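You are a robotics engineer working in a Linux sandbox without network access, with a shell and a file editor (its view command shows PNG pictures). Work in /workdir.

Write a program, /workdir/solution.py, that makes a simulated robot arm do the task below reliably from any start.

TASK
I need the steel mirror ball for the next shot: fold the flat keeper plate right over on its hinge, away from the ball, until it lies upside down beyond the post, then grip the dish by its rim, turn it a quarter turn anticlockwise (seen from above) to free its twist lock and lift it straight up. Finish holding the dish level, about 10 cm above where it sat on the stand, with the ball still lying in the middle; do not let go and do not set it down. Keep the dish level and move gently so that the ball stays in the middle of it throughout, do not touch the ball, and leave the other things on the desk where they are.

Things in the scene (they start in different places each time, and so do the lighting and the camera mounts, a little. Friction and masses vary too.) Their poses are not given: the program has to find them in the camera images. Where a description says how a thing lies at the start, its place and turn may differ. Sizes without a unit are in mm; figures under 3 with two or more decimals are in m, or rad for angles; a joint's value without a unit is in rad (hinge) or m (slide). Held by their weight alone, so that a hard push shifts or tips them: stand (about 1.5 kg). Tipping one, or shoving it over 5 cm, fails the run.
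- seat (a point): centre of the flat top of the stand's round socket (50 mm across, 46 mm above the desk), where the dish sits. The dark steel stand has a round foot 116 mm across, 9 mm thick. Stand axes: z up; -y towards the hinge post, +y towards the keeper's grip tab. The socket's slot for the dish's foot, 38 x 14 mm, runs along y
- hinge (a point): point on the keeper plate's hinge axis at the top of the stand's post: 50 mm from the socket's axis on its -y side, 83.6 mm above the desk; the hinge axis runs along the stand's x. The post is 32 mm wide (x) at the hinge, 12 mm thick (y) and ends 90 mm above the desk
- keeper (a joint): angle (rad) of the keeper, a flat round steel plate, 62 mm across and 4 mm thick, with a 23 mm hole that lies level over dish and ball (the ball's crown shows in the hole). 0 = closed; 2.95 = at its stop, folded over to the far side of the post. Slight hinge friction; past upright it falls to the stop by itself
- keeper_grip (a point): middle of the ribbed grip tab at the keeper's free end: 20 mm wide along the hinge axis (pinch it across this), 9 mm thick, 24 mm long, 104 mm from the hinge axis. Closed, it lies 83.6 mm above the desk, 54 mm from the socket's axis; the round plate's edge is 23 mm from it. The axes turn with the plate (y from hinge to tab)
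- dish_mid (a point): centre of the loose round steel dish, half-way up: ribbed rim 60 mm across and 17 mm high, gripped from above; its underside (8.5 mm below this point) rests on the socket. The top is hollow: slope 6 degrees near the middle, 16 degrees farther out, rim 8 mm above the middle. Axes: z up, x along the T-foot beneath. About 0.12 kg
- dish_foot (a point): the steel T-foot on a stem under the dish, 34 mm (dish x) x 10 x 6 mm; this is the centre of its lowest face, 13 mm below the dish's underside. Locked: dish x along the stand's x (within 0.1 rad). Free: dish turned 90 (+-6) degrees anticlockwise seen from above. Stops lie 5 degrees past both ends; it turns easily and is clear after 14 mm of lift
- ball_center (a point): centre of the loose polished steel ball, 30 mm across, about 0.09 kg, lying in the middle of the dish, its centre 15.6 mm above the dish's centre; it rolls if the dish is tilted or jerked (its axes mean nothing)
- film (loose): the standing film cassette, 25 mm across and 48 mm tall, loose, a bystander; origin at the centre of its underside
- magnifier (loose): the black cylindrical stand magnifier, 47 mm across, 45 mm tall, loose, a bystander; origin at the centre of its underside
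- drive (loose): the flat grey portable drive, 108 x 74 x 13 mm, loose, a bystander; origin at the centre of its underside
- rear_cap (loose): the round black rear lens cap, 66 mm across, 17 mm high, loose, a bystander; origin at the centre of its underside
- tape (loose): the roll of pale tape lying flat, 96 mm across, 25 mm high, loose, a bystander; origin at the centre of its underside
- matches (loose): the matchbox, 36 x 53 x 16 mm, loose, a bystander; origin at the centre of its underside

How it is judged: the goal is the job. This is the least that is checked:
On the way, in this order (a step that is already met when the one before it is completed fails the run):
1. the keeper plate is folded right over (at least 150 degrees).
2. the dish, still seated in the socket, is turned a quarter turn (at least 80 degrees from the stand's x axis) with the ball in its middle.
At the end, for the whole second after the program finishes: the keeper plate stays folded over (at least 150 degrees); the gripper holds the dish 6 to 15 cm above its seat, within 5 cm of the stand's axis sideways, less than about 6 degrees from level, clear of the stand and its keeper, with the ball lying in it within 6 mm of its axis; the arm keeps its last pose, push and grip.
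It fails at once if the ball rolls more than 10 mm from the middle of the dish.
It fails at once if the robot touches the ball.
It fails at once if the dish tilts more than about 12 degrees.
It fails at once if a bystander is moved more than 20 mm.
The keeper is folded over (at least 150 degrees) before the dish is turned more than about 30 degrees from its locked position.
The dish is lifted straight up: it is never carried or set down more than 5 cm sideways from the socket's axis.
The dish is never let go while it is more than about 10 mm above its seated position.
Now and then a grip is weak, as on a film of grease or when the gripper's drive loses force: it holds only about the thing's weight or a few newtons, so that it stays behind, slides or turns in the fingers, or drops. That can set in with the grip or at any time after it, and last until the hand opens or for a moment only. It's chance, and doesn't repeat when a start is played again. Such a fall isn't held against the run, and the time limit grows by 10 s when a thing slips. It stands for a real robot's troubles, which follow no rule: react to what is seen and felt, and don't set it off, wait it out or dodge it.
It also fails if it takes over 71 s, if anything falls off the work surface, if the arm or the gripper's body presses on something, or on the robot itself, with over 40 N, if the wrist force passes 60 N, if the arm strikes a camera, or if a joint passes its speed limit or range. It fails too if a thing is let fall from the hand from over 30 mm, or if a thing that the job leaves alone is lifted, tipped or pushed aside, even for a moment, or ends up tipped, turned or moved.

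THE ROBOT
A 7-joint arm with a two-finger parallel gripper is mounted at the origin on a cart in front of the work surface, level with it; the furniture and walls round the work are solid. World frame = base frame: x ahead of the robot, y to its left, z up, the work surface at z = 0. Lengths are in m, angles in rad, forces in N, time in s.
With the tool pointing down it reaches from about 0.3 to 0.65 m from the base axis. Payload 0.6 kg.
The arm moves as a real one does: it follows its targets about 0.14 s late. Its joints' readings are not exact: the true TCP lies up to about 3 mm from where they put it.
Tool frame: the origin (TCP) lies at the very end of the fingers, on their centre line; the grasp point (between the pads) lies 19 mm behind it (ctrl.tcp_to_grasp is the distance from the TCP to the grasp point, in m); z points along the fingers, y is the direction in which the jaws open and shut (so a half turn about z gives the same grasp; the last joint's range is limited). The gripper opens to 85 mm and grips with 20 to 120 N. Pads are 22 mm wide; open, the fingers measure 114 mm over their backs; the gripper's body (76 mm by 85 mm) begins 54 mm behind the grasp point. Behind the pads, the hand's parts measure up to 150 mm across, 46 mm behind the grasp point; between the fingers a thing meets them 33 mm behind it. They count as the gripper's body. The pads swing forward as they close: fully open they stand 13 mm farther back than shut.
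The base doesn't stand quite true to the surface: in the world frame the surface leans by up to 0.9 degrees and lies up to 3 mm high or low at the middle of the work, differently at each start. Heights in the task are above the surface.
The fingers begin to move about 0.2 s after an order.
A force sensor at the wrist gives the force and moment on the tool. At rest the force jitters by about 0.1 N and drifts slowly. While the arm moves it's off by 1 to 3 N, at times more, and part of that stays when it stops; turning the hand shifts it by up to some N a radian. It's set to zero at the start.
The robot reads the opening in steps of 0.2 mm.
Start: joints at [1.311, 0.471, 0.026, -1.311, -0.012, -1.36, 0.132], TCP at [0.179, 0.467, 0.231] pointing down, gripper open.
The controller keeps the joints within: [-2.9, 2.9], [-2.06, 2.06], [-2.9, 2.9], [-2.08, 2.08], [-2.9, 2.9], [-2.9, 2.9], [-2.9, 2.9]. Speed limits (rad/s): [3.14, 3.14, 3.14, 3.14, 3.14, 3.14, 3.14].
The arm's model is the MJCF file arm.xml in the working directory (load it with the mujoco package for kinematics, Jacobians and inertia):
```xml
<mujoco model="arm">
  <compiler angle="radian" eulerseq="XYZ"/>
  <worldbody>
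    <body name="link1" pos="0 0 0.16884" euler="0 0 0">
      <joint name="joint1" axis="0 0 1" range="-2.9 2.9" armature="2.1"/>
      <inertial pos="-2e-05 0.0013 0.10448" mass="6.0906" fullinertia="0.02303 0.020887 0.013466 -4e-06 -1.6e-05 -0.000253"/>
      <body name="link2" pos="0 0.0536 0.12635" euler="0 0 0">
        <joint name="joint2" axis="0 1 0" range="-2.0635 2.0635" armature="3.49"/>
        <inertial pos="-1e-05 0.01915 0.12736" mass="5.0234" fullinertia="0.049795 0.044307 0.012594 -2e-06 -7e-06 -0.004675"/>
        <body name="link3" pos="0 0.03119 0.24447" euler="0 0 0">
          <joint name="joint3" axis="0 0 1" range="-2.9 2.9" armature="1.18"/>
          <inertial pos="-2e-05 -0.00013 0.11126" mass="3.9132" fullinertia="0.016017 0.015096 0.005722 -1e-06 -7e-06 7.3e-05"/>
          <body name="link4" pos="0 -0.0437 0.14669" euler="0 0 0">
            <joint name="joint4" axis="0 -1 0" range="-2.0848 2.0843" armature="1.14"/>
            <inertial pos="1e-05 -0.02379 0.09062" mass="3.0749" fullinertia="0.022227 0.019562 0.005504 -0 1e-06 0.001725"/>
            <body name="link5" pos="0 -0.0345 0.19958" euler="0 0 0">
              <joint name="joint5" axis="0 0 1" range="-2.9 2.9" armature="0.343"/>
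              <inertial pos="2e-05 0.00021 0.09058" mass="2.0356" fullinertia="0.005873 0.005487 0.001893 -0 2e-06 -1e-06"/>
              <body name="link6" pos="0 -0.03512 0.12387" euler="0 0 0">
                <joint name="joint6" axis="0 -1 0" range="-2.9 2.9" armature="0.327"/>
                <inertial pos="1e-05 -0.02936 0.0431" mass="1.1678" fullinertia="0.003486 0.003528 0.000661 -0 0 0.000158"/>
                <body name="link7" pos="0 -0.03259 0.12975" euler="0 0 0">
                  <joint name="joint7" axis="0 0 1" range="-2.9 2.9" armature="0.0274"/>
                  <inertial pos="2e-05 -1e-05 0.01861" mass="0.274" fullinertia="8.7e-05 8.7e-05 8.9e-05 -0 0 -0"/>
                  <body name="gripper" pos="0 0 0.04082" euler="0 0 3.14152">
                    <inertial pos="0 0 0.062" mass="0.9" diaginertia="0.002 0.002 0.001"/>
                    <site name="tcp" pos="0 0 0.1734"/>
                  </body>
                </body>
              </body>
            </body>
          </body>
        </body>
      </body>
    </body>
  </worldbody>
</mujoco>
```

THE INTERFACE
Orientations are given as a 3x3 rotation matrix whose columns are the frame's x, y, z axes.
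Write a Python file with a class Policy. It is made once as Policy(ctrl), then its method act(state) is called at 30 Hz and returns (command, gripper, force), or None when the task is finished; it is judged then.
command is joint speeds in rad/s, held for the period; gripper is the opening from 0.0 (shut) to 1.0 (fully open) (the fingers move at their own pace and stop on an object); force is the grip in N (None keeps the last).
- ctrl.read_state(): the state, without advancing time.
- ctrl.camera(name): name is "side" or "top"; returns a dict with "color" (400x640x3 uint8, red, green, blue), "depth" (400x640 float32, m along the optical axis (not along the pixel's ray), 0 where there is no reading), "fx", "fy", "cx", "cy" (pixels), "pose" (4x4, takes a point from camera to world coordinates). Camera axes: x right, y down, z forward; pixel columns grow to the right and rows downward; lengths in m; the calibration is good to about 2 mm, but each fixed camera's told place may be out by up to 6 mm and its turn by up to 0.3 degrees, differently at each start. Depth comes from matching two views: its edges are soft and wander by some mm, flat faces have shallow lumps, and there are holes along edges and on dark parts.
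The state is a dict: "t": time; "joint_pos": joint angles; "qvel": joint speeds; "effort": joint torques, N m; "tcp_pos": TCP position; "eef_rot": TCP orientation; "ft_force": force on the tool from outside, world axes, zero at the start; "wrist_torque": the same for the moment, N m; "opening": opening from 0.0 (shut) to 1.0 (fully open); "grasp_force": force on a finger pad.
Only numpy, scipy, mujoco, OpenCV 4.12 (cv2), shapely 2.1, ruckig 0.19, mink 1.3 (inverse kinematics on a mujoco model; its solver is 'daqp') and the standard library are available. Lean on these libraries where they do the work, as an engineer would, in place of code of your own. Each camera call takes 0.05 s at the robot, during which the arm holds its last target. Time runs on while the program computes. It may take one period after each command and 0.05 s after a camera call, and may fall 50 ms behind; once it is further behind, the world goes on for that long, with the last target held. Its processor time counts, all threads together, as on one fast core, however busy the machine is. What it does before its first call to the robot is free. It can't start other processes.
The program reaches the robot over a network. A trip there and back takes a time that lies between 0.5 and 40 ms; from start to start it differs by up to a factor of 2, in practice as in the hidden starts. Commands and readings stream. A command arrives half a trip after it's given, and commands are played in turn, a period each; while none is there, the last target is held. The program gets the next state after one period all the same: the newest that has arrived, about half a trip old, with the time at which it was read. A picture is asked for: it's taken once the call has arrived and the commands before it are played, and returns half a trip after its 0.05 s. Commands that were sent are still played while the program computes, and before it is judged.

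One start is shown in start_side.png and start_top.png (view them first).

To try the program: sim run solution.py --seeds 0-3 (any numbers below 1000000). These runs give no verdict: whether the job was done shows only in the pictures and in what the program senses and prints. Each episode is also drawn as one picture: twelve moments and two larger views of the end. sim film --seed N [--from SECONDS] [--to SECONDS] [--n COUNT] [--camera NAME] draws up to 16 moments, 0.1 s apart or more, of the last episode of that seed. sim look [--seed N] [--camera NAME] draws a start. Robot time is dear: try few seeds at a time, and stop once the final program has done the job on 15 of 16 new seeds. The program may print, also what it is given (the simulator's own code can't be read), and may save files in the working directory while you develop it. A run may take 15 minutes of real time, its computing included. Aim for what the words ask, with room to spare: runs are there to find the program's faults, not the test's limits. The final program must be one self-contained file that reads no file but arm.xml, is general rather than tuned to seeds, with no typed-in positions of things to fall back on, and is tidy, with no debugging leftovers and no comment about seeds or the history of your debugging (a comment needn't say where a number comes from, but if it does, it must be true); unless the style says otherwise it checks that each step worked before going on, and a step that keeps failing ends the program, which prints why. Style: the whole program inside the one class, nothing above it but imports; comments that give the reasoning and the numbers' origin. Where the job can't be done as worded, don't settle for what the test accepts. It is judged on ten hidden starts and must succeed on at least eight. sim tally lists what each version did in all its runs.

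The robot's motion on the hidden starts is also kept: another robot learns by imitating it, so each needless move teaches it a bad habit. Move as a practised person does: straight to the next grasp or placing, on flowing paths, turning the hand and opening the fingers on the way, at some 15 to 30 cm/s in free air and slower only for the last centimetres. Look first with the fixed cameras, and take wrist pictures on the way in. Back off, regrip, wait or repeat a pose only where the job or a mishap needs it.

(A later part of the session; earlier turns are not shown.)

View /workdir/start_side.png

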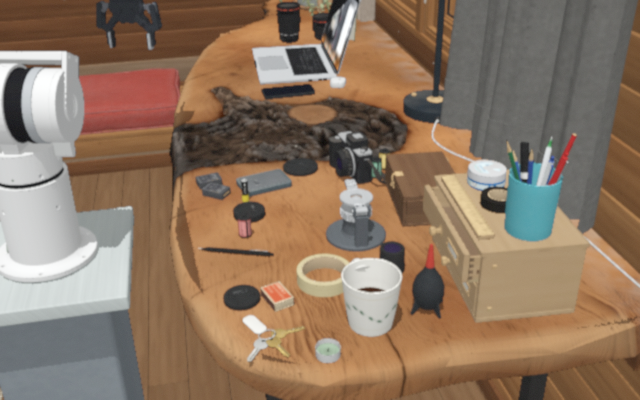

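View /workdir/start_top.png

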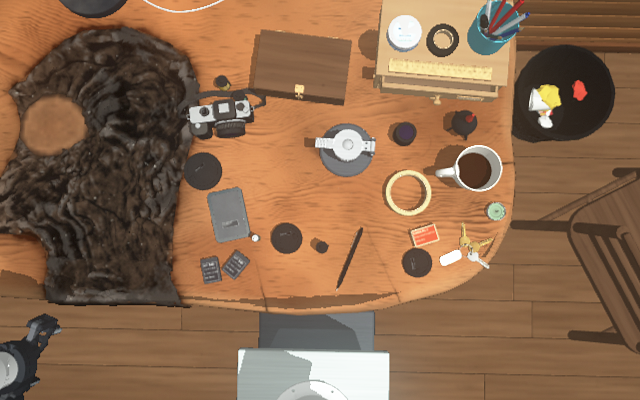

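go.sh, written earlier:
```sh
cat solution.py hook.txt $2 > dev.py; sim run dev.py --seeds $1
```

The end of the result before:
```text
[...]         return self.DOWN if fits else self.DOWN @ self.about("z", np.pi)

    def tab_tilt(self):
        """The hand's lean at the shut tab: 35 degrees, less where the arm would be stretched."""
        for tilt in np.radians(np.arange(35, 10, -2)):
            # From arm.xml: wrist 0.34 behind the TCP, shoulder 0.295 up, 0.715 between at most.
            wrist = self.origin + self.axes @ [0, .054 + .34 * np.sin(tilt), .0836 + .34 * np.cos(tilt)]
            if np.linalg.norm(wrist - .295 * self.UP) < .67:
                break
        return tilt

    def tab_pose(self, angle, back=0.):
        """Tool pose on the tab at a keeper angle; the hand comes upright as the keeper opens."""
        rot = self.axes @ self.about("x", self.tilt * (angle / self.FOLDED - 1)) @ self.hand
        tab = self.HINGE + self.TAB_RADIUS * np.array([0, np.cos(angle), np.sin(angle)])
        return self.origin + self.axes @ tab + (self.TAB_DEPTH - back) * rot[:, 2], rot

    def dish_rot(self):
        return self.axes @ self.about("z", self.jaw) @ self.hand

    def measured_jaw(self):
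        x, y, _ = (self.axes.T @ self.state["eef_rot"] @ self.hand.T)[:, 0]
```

```bash
cd /workdir; sim run solution.py --seeds 100-103; sim run solution.py --seeds 104-107
cat > sheet.py <<'E'
import sys,glob,cv2,numpy as np,os
ims=[]
for s in range(int(sys.argv[1]),int(sys.argv[2])+1):
    f=max(glob.glob(f'pics/film_*_{s}.png'),key=os.path.getmtime);im=cv2.imread(f)
    a=np.hstack([im[675:1005,150:520],cv2.resize(im[745:1020,830:1105],(330,330))]);a=cv2.resize(a,None,fx=1.35,fy=1.35,interpolation=cv2.INTER_CUBIC);cv2.putText(a,str(s),(5,50),0,1,(0,255,0),2);ims.append(a)
cv2.imwrite('a.png',np.vstack([np.hstack(ims[i:i+2]) for i in range(0,len(ims),2)]))
E
python sheet.py 100 107
```

View /workdir/a.png

```text
seed 100: ran (17.15 s)
  peaks (forces smoothed over 0.04 s; joint_speed as a share of its limit): {'wrist_N': 4.58, 'joint_speed': 0.53}
  printed:
    Done at 15.8 s: keeper folded over, dish held 9.9 cm above its seat, ball seen in it.
seed 101: ran (16.5 s)
  peaks (forces smoothed over 0.04 s; joint_speed as a share of its limit): {'wrist_N': 5.51, 'joint_speed': 0.53}
  printed:
    Done at 15.2 s: keeper folded over, dish held 9.9 cm above its seat, ball seen in it.
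seed 102: ran (17.43 s)
  peaks (forces smoothed over 0.04 s; joint_speed as a share of its limit): {'wrist_N': 6.5, 'joint_speed': 0.53}
  printed:
    Done at 16.1 s: keeper folded over, dish held 9.9 cm above its seat, ball seen in it.
seed 103: ran (17.03 s)
  peaks (forces smoothed over 0.04 s; joint_speed as a share of its limit): {'wrist_N': 5.68, 'joint_speed': 0.53}
  printed:
    Done at 15.7 s: keeper folded over, dish held 9.9 cm above its seat, ball seen in it.
seed 100 drawn, picture: /workdir/pics/film_34_100.png
seed 101 drawn, picture: /workdir/pics/film_34_101.png
seed 102 drawn, picture: /workdir/pics/film_34_102.png
seed 103 drawn, picture: /workdir/pics/film_34_103.png
4 run
seed 104: ran (18.1 s)
  peaks (forces smoothed over 0.04 s; joint_speed as a share of its limit): {'wrist_N': 5.63, 'joint_speed': 0.54}
  printed:
    Done at 16.7 s: keeper folded over, dish held 9.9 cm above its seat, ball seen in it.
seed 105: ran (17.67 s)
  peaks (forces smoothed over 0.04 s; joint_speed as a share of its limit): {'wrist_N': 5.65, 'joint_speed': 0.55}
  printed:
    Done at 16.3 s: keeper folded over, dish held 9.9 cm above its seat, ball seen in it.
seed 106: ran (17.67 s)
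  peaks (forces smoothed over 0.04 s; joint_speed as a share of its limit): {'wrist_N': 5.51, 'joint_speed': 0.53}
  printed:
    Done at 16.3 s: keeper folded over, dish held 9.9 cm above its seat, ball seen in it.
seed 107: ran (16.6 s)
  peaks (forces smoothed over 0.04 s; joint_speed as a share of its limit): {'wrist_N': 5.05, 'joint_speed': 0.55}
  printed:
    Done at 15.2 s: keeper folded over, dish held 9.9 cm above its seat, ball seen in it.
seed 104 drawn, picture: /workdir/pics/film_38_104.png
seed 105 drawn, picture: /workdir/pics/film_38_105.png
seed 106 drawn, picture: /workdir/pics/film_38_106.png
seed 107 drawn, picture: /workdir/pics/film_38_107.png
4 run
```

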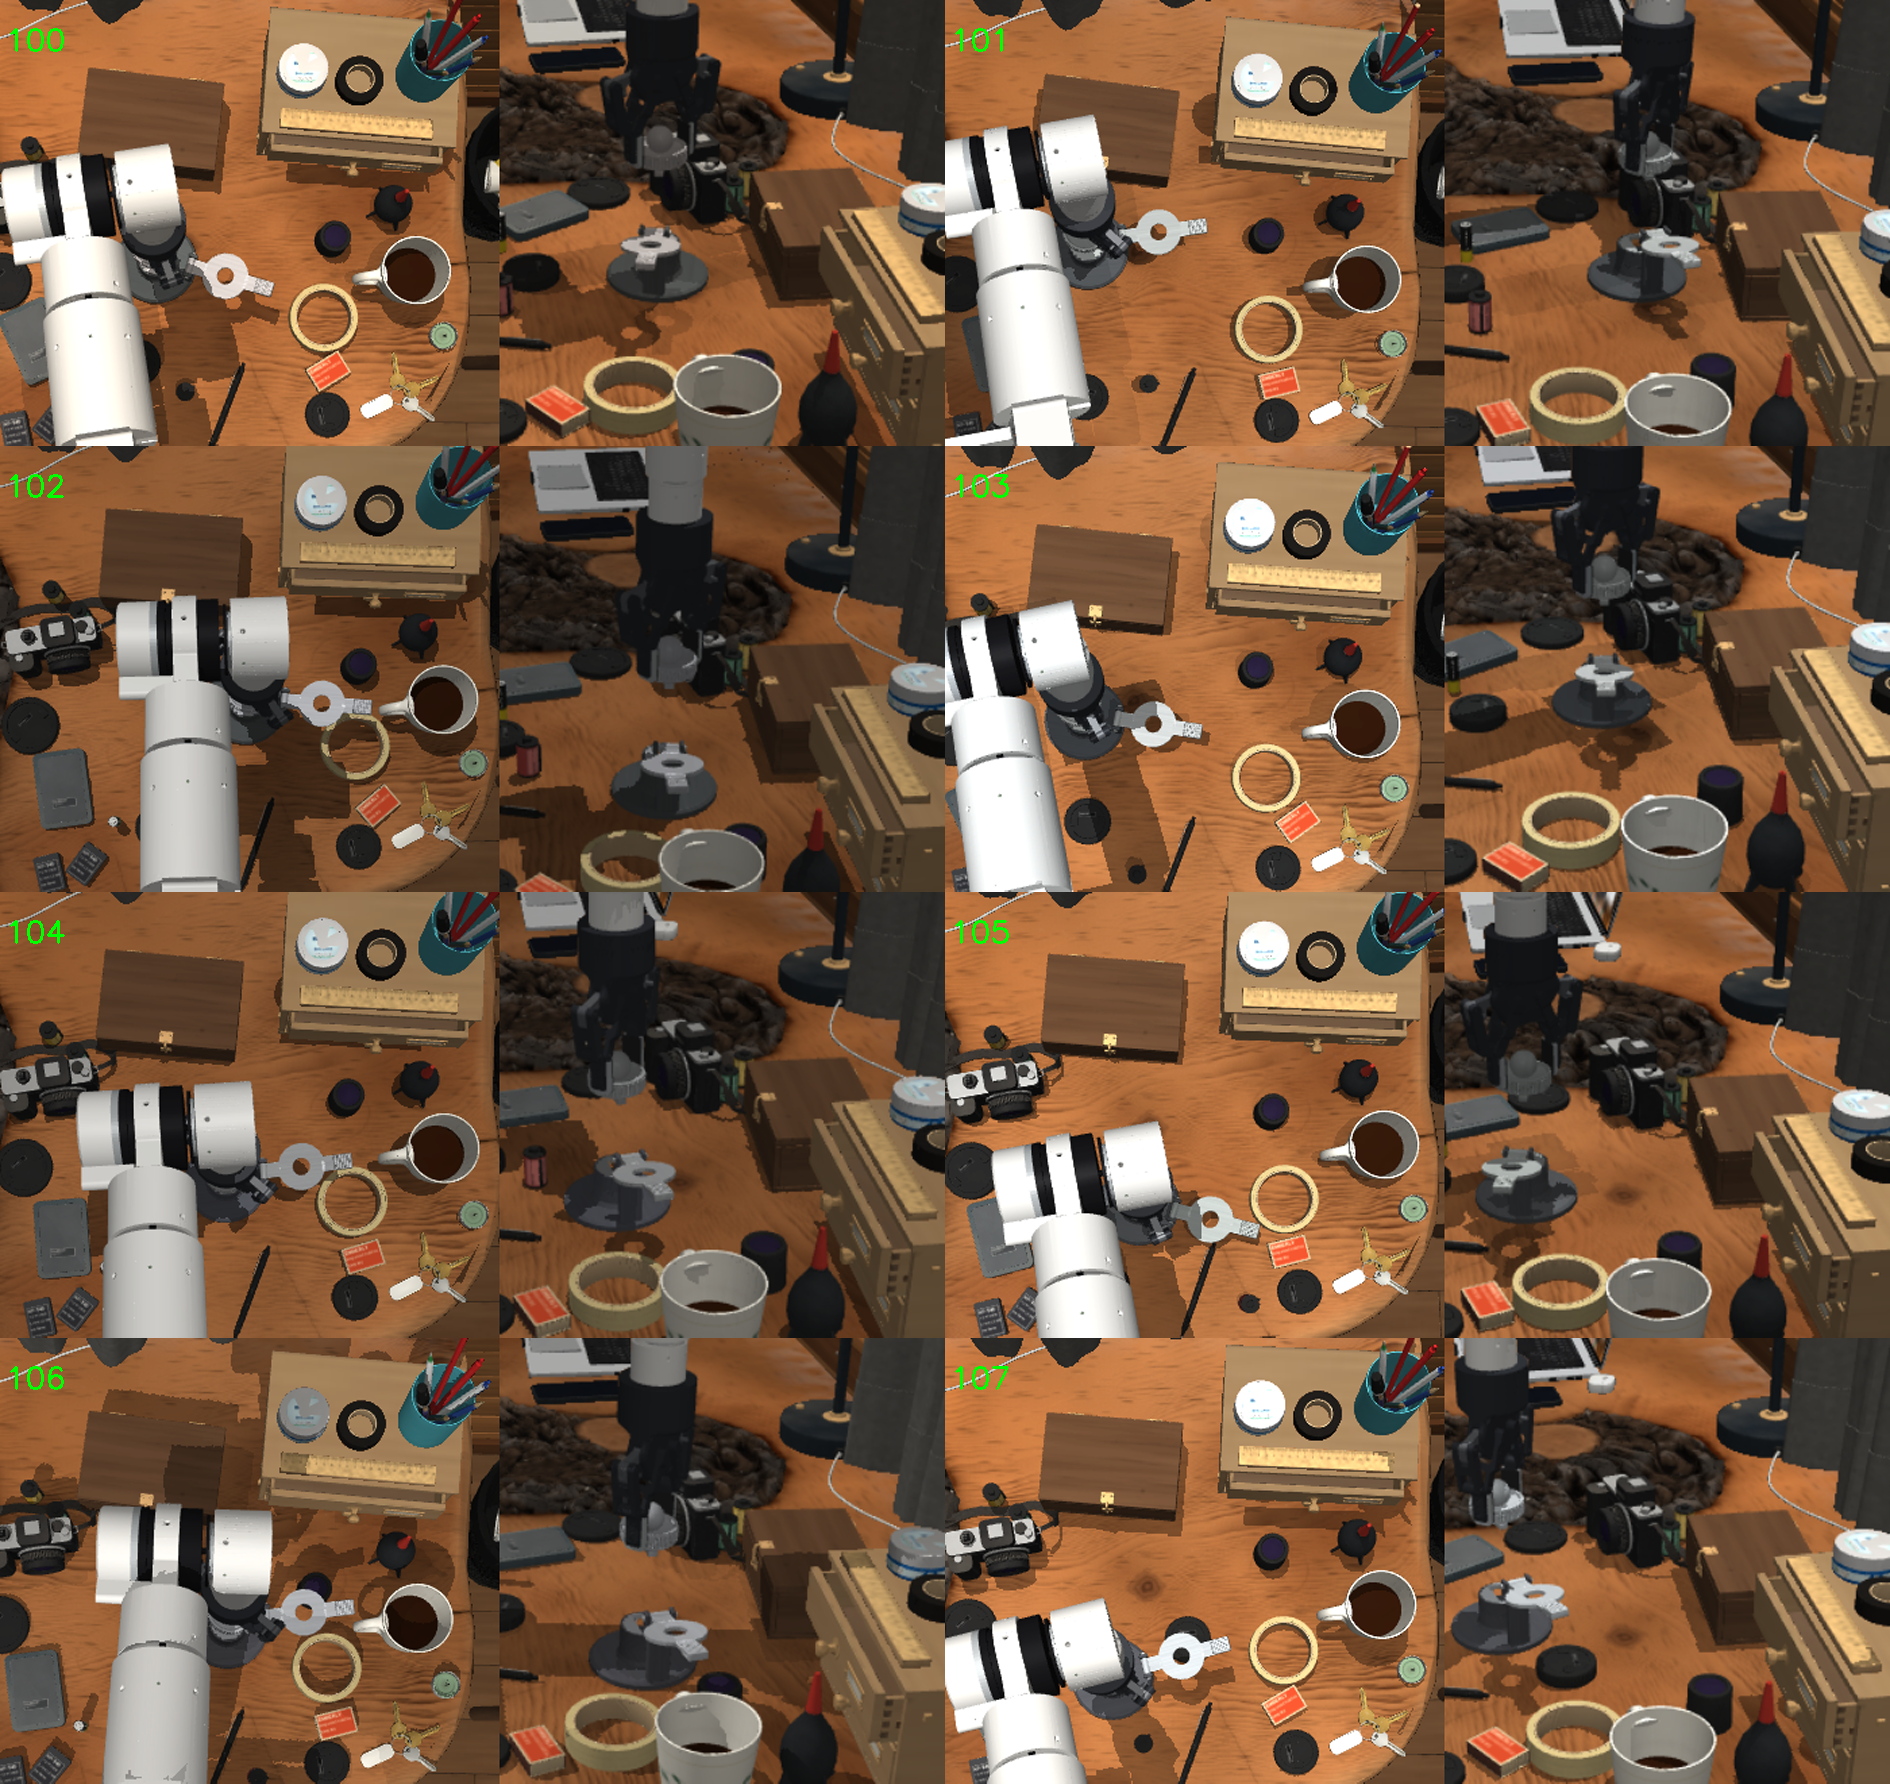

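```bash
cd /workdir; sim run solution.py --seeds 108-111 | grep -v drawn; sim run solution.py --seeds 112-115 | grep -v drawn; python sheet.py 108 115
```

View /workdir/a.png

```text
seed 108: ran (17.5 s)
  peaks (forces smoothed over 0.04 s; joint_speed as a share of its limit): {'wrist_N': 5.87, 'joint_speed': 0.52}
  printed:
    Done at 16.1 s: keeper folded over, dish held 9.9 cm above its seat, ball hidden by a finger.
seed 109: ran (16.73 s)
  peaks (forces smoothed over 0.04 s; joint_speed as a share of its limit): {'wrist_N': 4.98, 'joint_speed': 0.56}
  printed:
    Done at 15.4 s: keeper folded over, dish held 9.9 cm above its seat, ball seen in it.
seed 110: ran (17.56 s)
  peaks (forces smoothed over 0.04 s; joint_speed as a share of its limit): {'wrist_N': 5.71, 'joint_speed': 0.53}
  printed:
    Done at 16.2 s: keeper folded over, dish held 9.9 cm above its seat, ball seen in it.
seed 111: ran (17.23 s)
  peaks (forces smoothed over 0.04 s; joint_speed as a share of its limit): {'wrist_N': 5.39, 'joint_speed': 0.53}
  printed:
    Done at 15.9 s: keeper folded over, dish held 9.9 cm above its seat, ball seen in it.
4 run
seed 112: ran (16.77 s)
  peaks (forces smoothed over 0.04 s; joint_speed as a share of its limit): {'wrist_N': 8.25, 'joint_speed': 0.53}
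  printed:
    Done at 15.4 s: keeper folded over, dish held 9.9 cm above its seat, ball seen in it.
seed 113: ran (17.23 s)
  peaks (forces smoothed over 0.04 s; joint_speed as a share of its limit): {'wrist_N': 7.52, 'joint_speed': 0.53}
  printed:
    Done at 15.9 s: keeper folded over, dish held 9.9 cm above its seat, ball seen in it.
seed 114: ran (17.6 s)
  peaks (forces smoothed over 0.04 s; joint_speed as a share of its limit): {'wrist_N': 5.87, 'joint_speed': 0.53}
  printed:
    Done at 16.2 s: keeper folded over, dish held 9.9 cm above its seat, ball seen in it.
seed 115: ran (17.0 s)
  peaks (forces smoothed over 0.04 s; joint_speed as a share of its limit): {'wrist_N': 5.61, 'joint_speed': 0.53}
  printed:
    Done at 15.6 s: keeper folded over, dish held 9.9 cm above its seat, ball seen in it.
4 run
```

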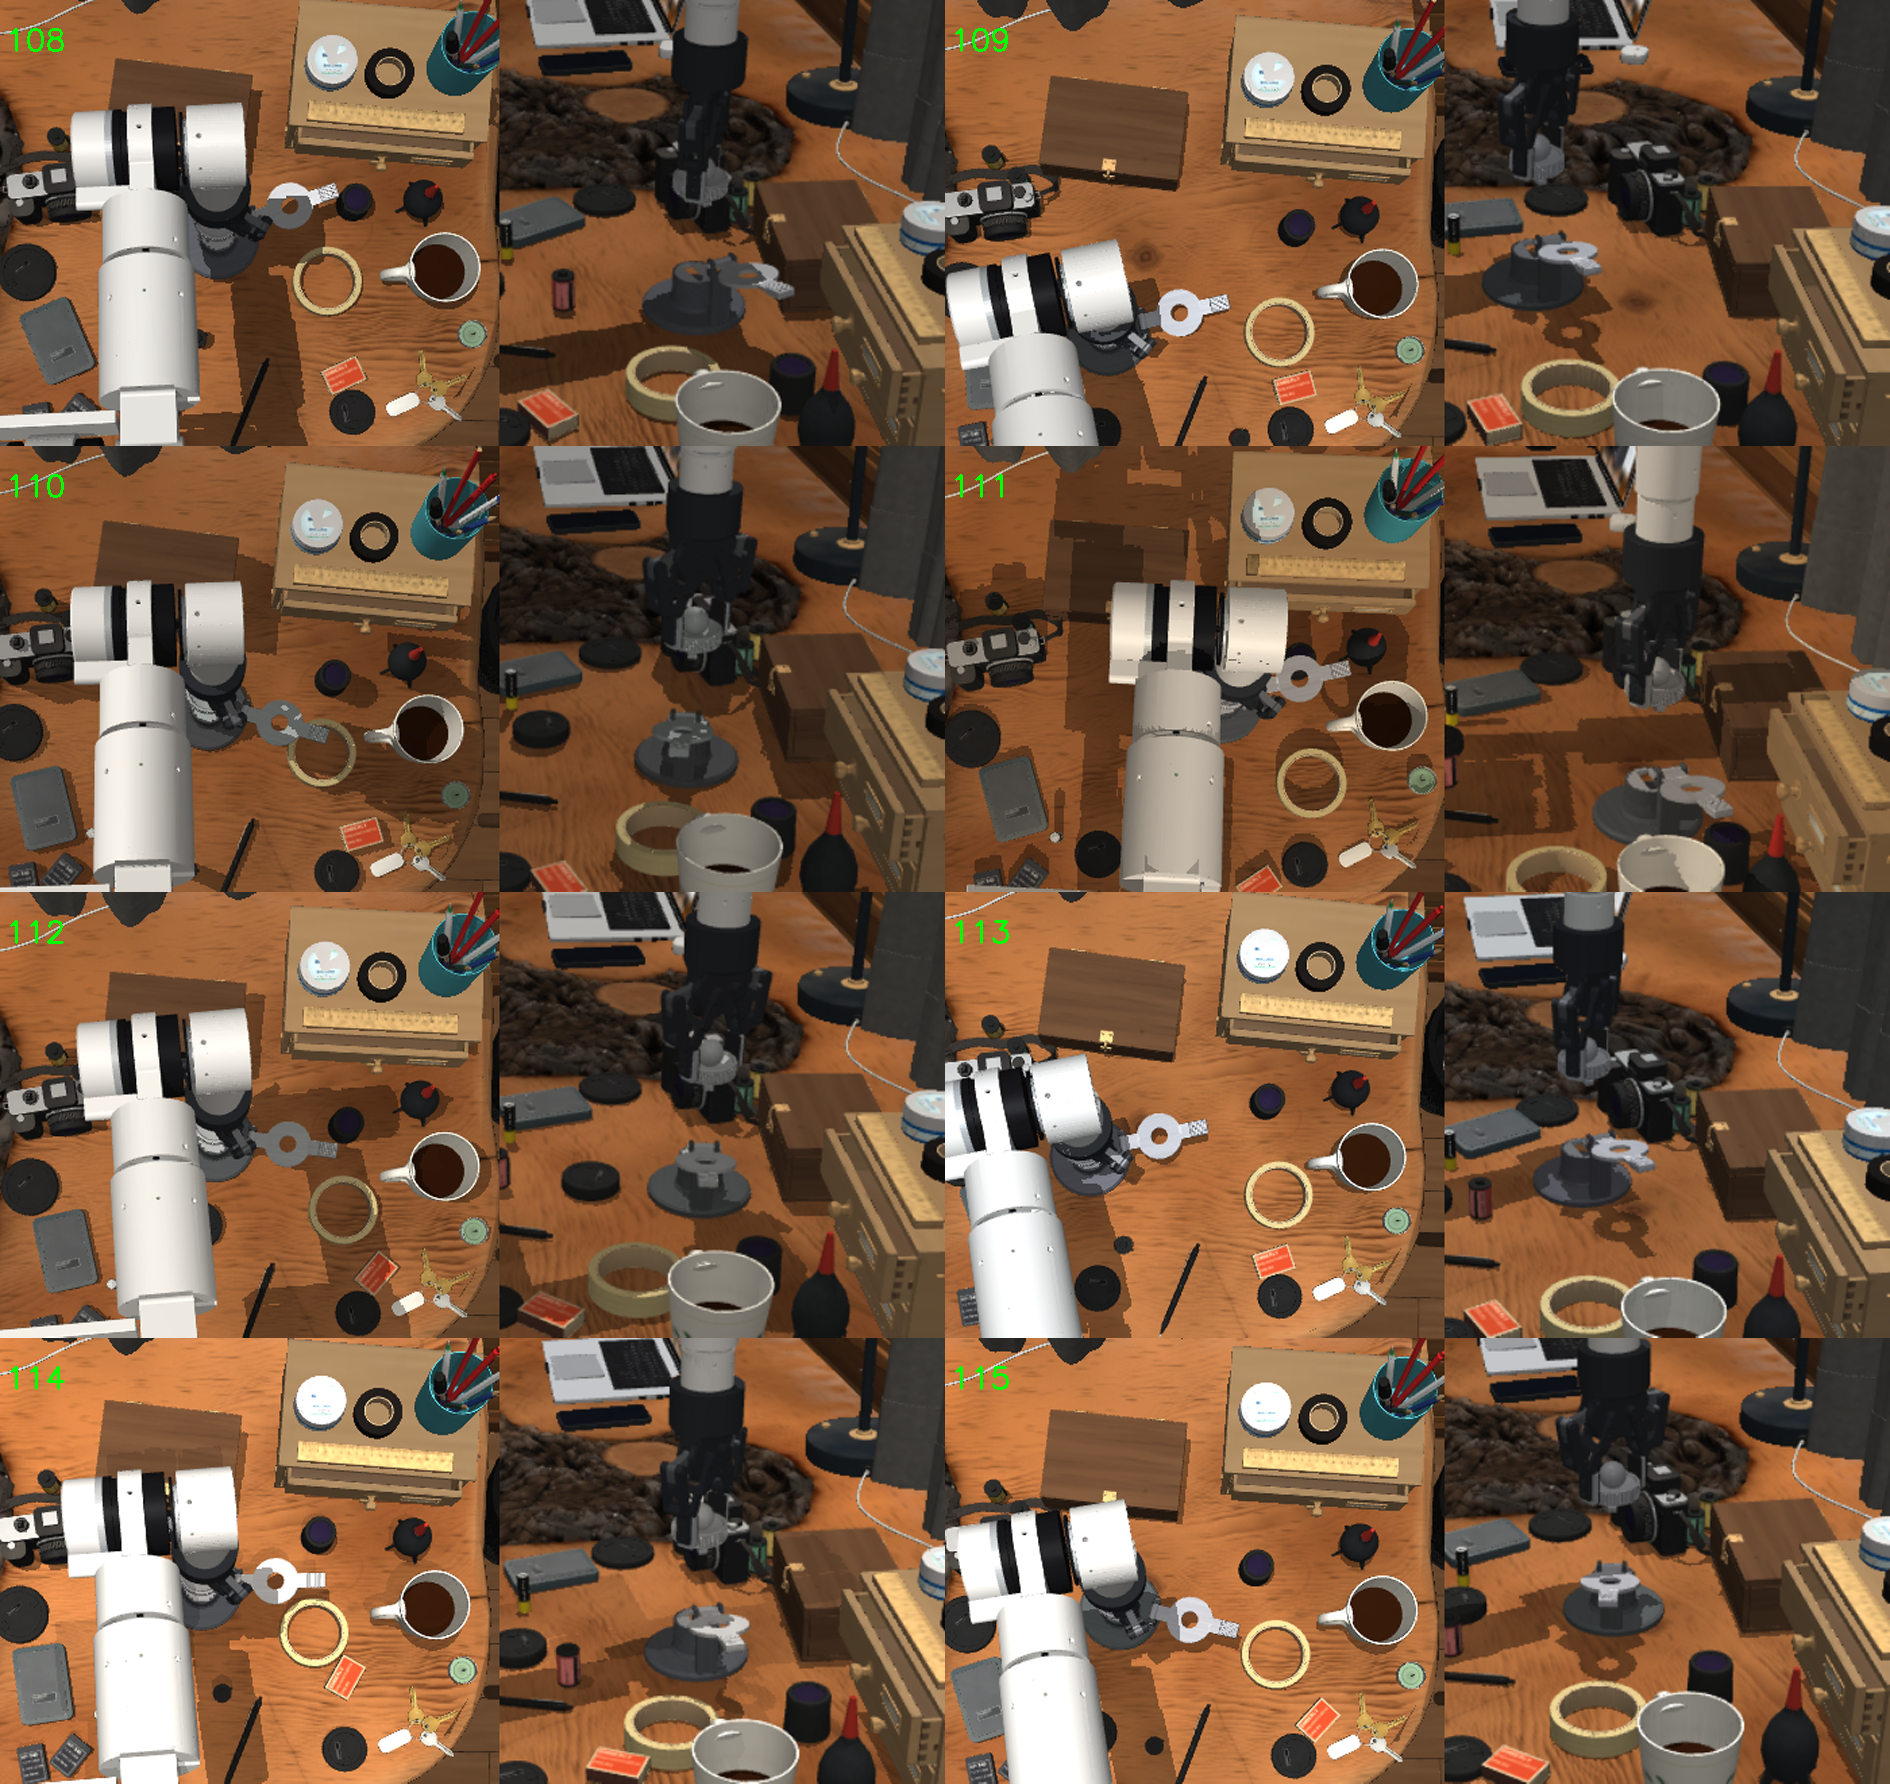

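```bash
cd /workdir; f=$(sim film --seed 108 --from 11.5 --to 17.4 --n 4 --camera side | awk '{print $2}'); cp $f a.png; sim tally | tail -8; mkdir -p dev; mv grab.py v.py v2.py per.py k.py x1.py pl.py r.py t.py lag.py sm.py b.py c.py c2.py ed*.py sheet.py hook.txt fault.txt f.txt go.sh dev.py data b.png dev/; rm -rf __pycache__; ls
```

View /workdir/a.png

```text
version 6, dev.py: 3 runs, on seeds 2-4; peak wrist force 14 N, highest fall 0 mm, largest shift of a thing to be left alone 0 mm
version 7, dev.py: 4 runs, on seeds 5-8; peak wrist force 9 N, highest fall 0 mm, largest shift of a thing to be left alone 0 mm
version 8, dev.py: 2 runs, on seeds 4,7; peak wrist force 7 N, highest fall 0 mm, largest shift of a thing to be left alone 0 mm
version 9, dev.py: 1 runs, on seeds 10; peak wrist force 6 N, highest fall 1 mm, largest shift of a thing to be left alone 0 mm
version 10, dev.py: 1 runs, on seeds 11; peak wrist force 6 N, highest fall 0 mm, largest shift of a thing to be left alone 0 mm
version 11, dev.py: 1 runs, on seeds 12; peak wrist force 6 N, highest fall 1 mm, largest shift of a thing to be left alone 0 mm
version 12, dev.py: 4 runs, on seeds 13-16; peak wrist force 9 N, highest fall 0 mm, largest shift of a thing to be left alone 0 mm
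version 13, solution.py as it stands: 16 runs, on seeds 100-115; peak wrist force 8 N, highest fall 0 mm, largest shift of a thing to be left alone 0 mm
a.png
arm.xml
dev
pics
solution.py
start_side.png
start_top.png
```

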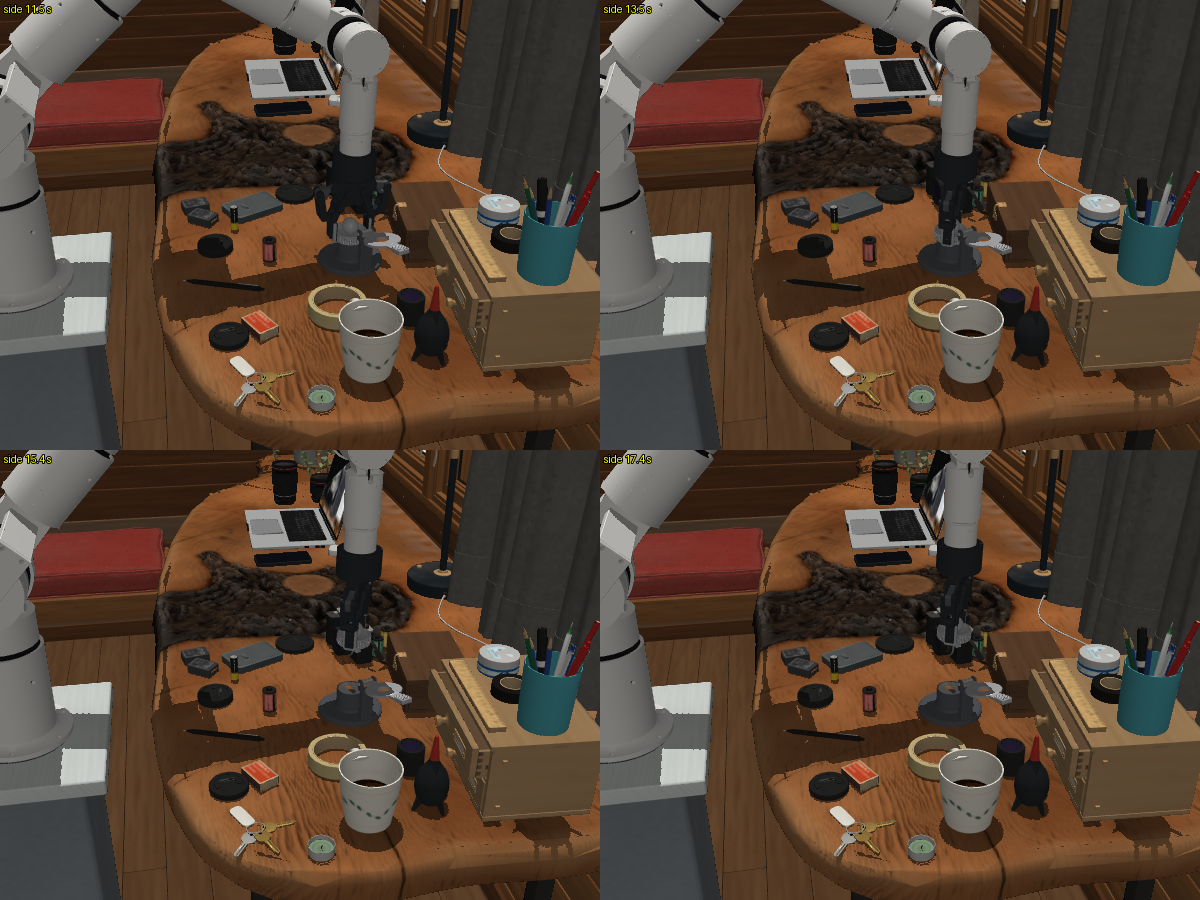

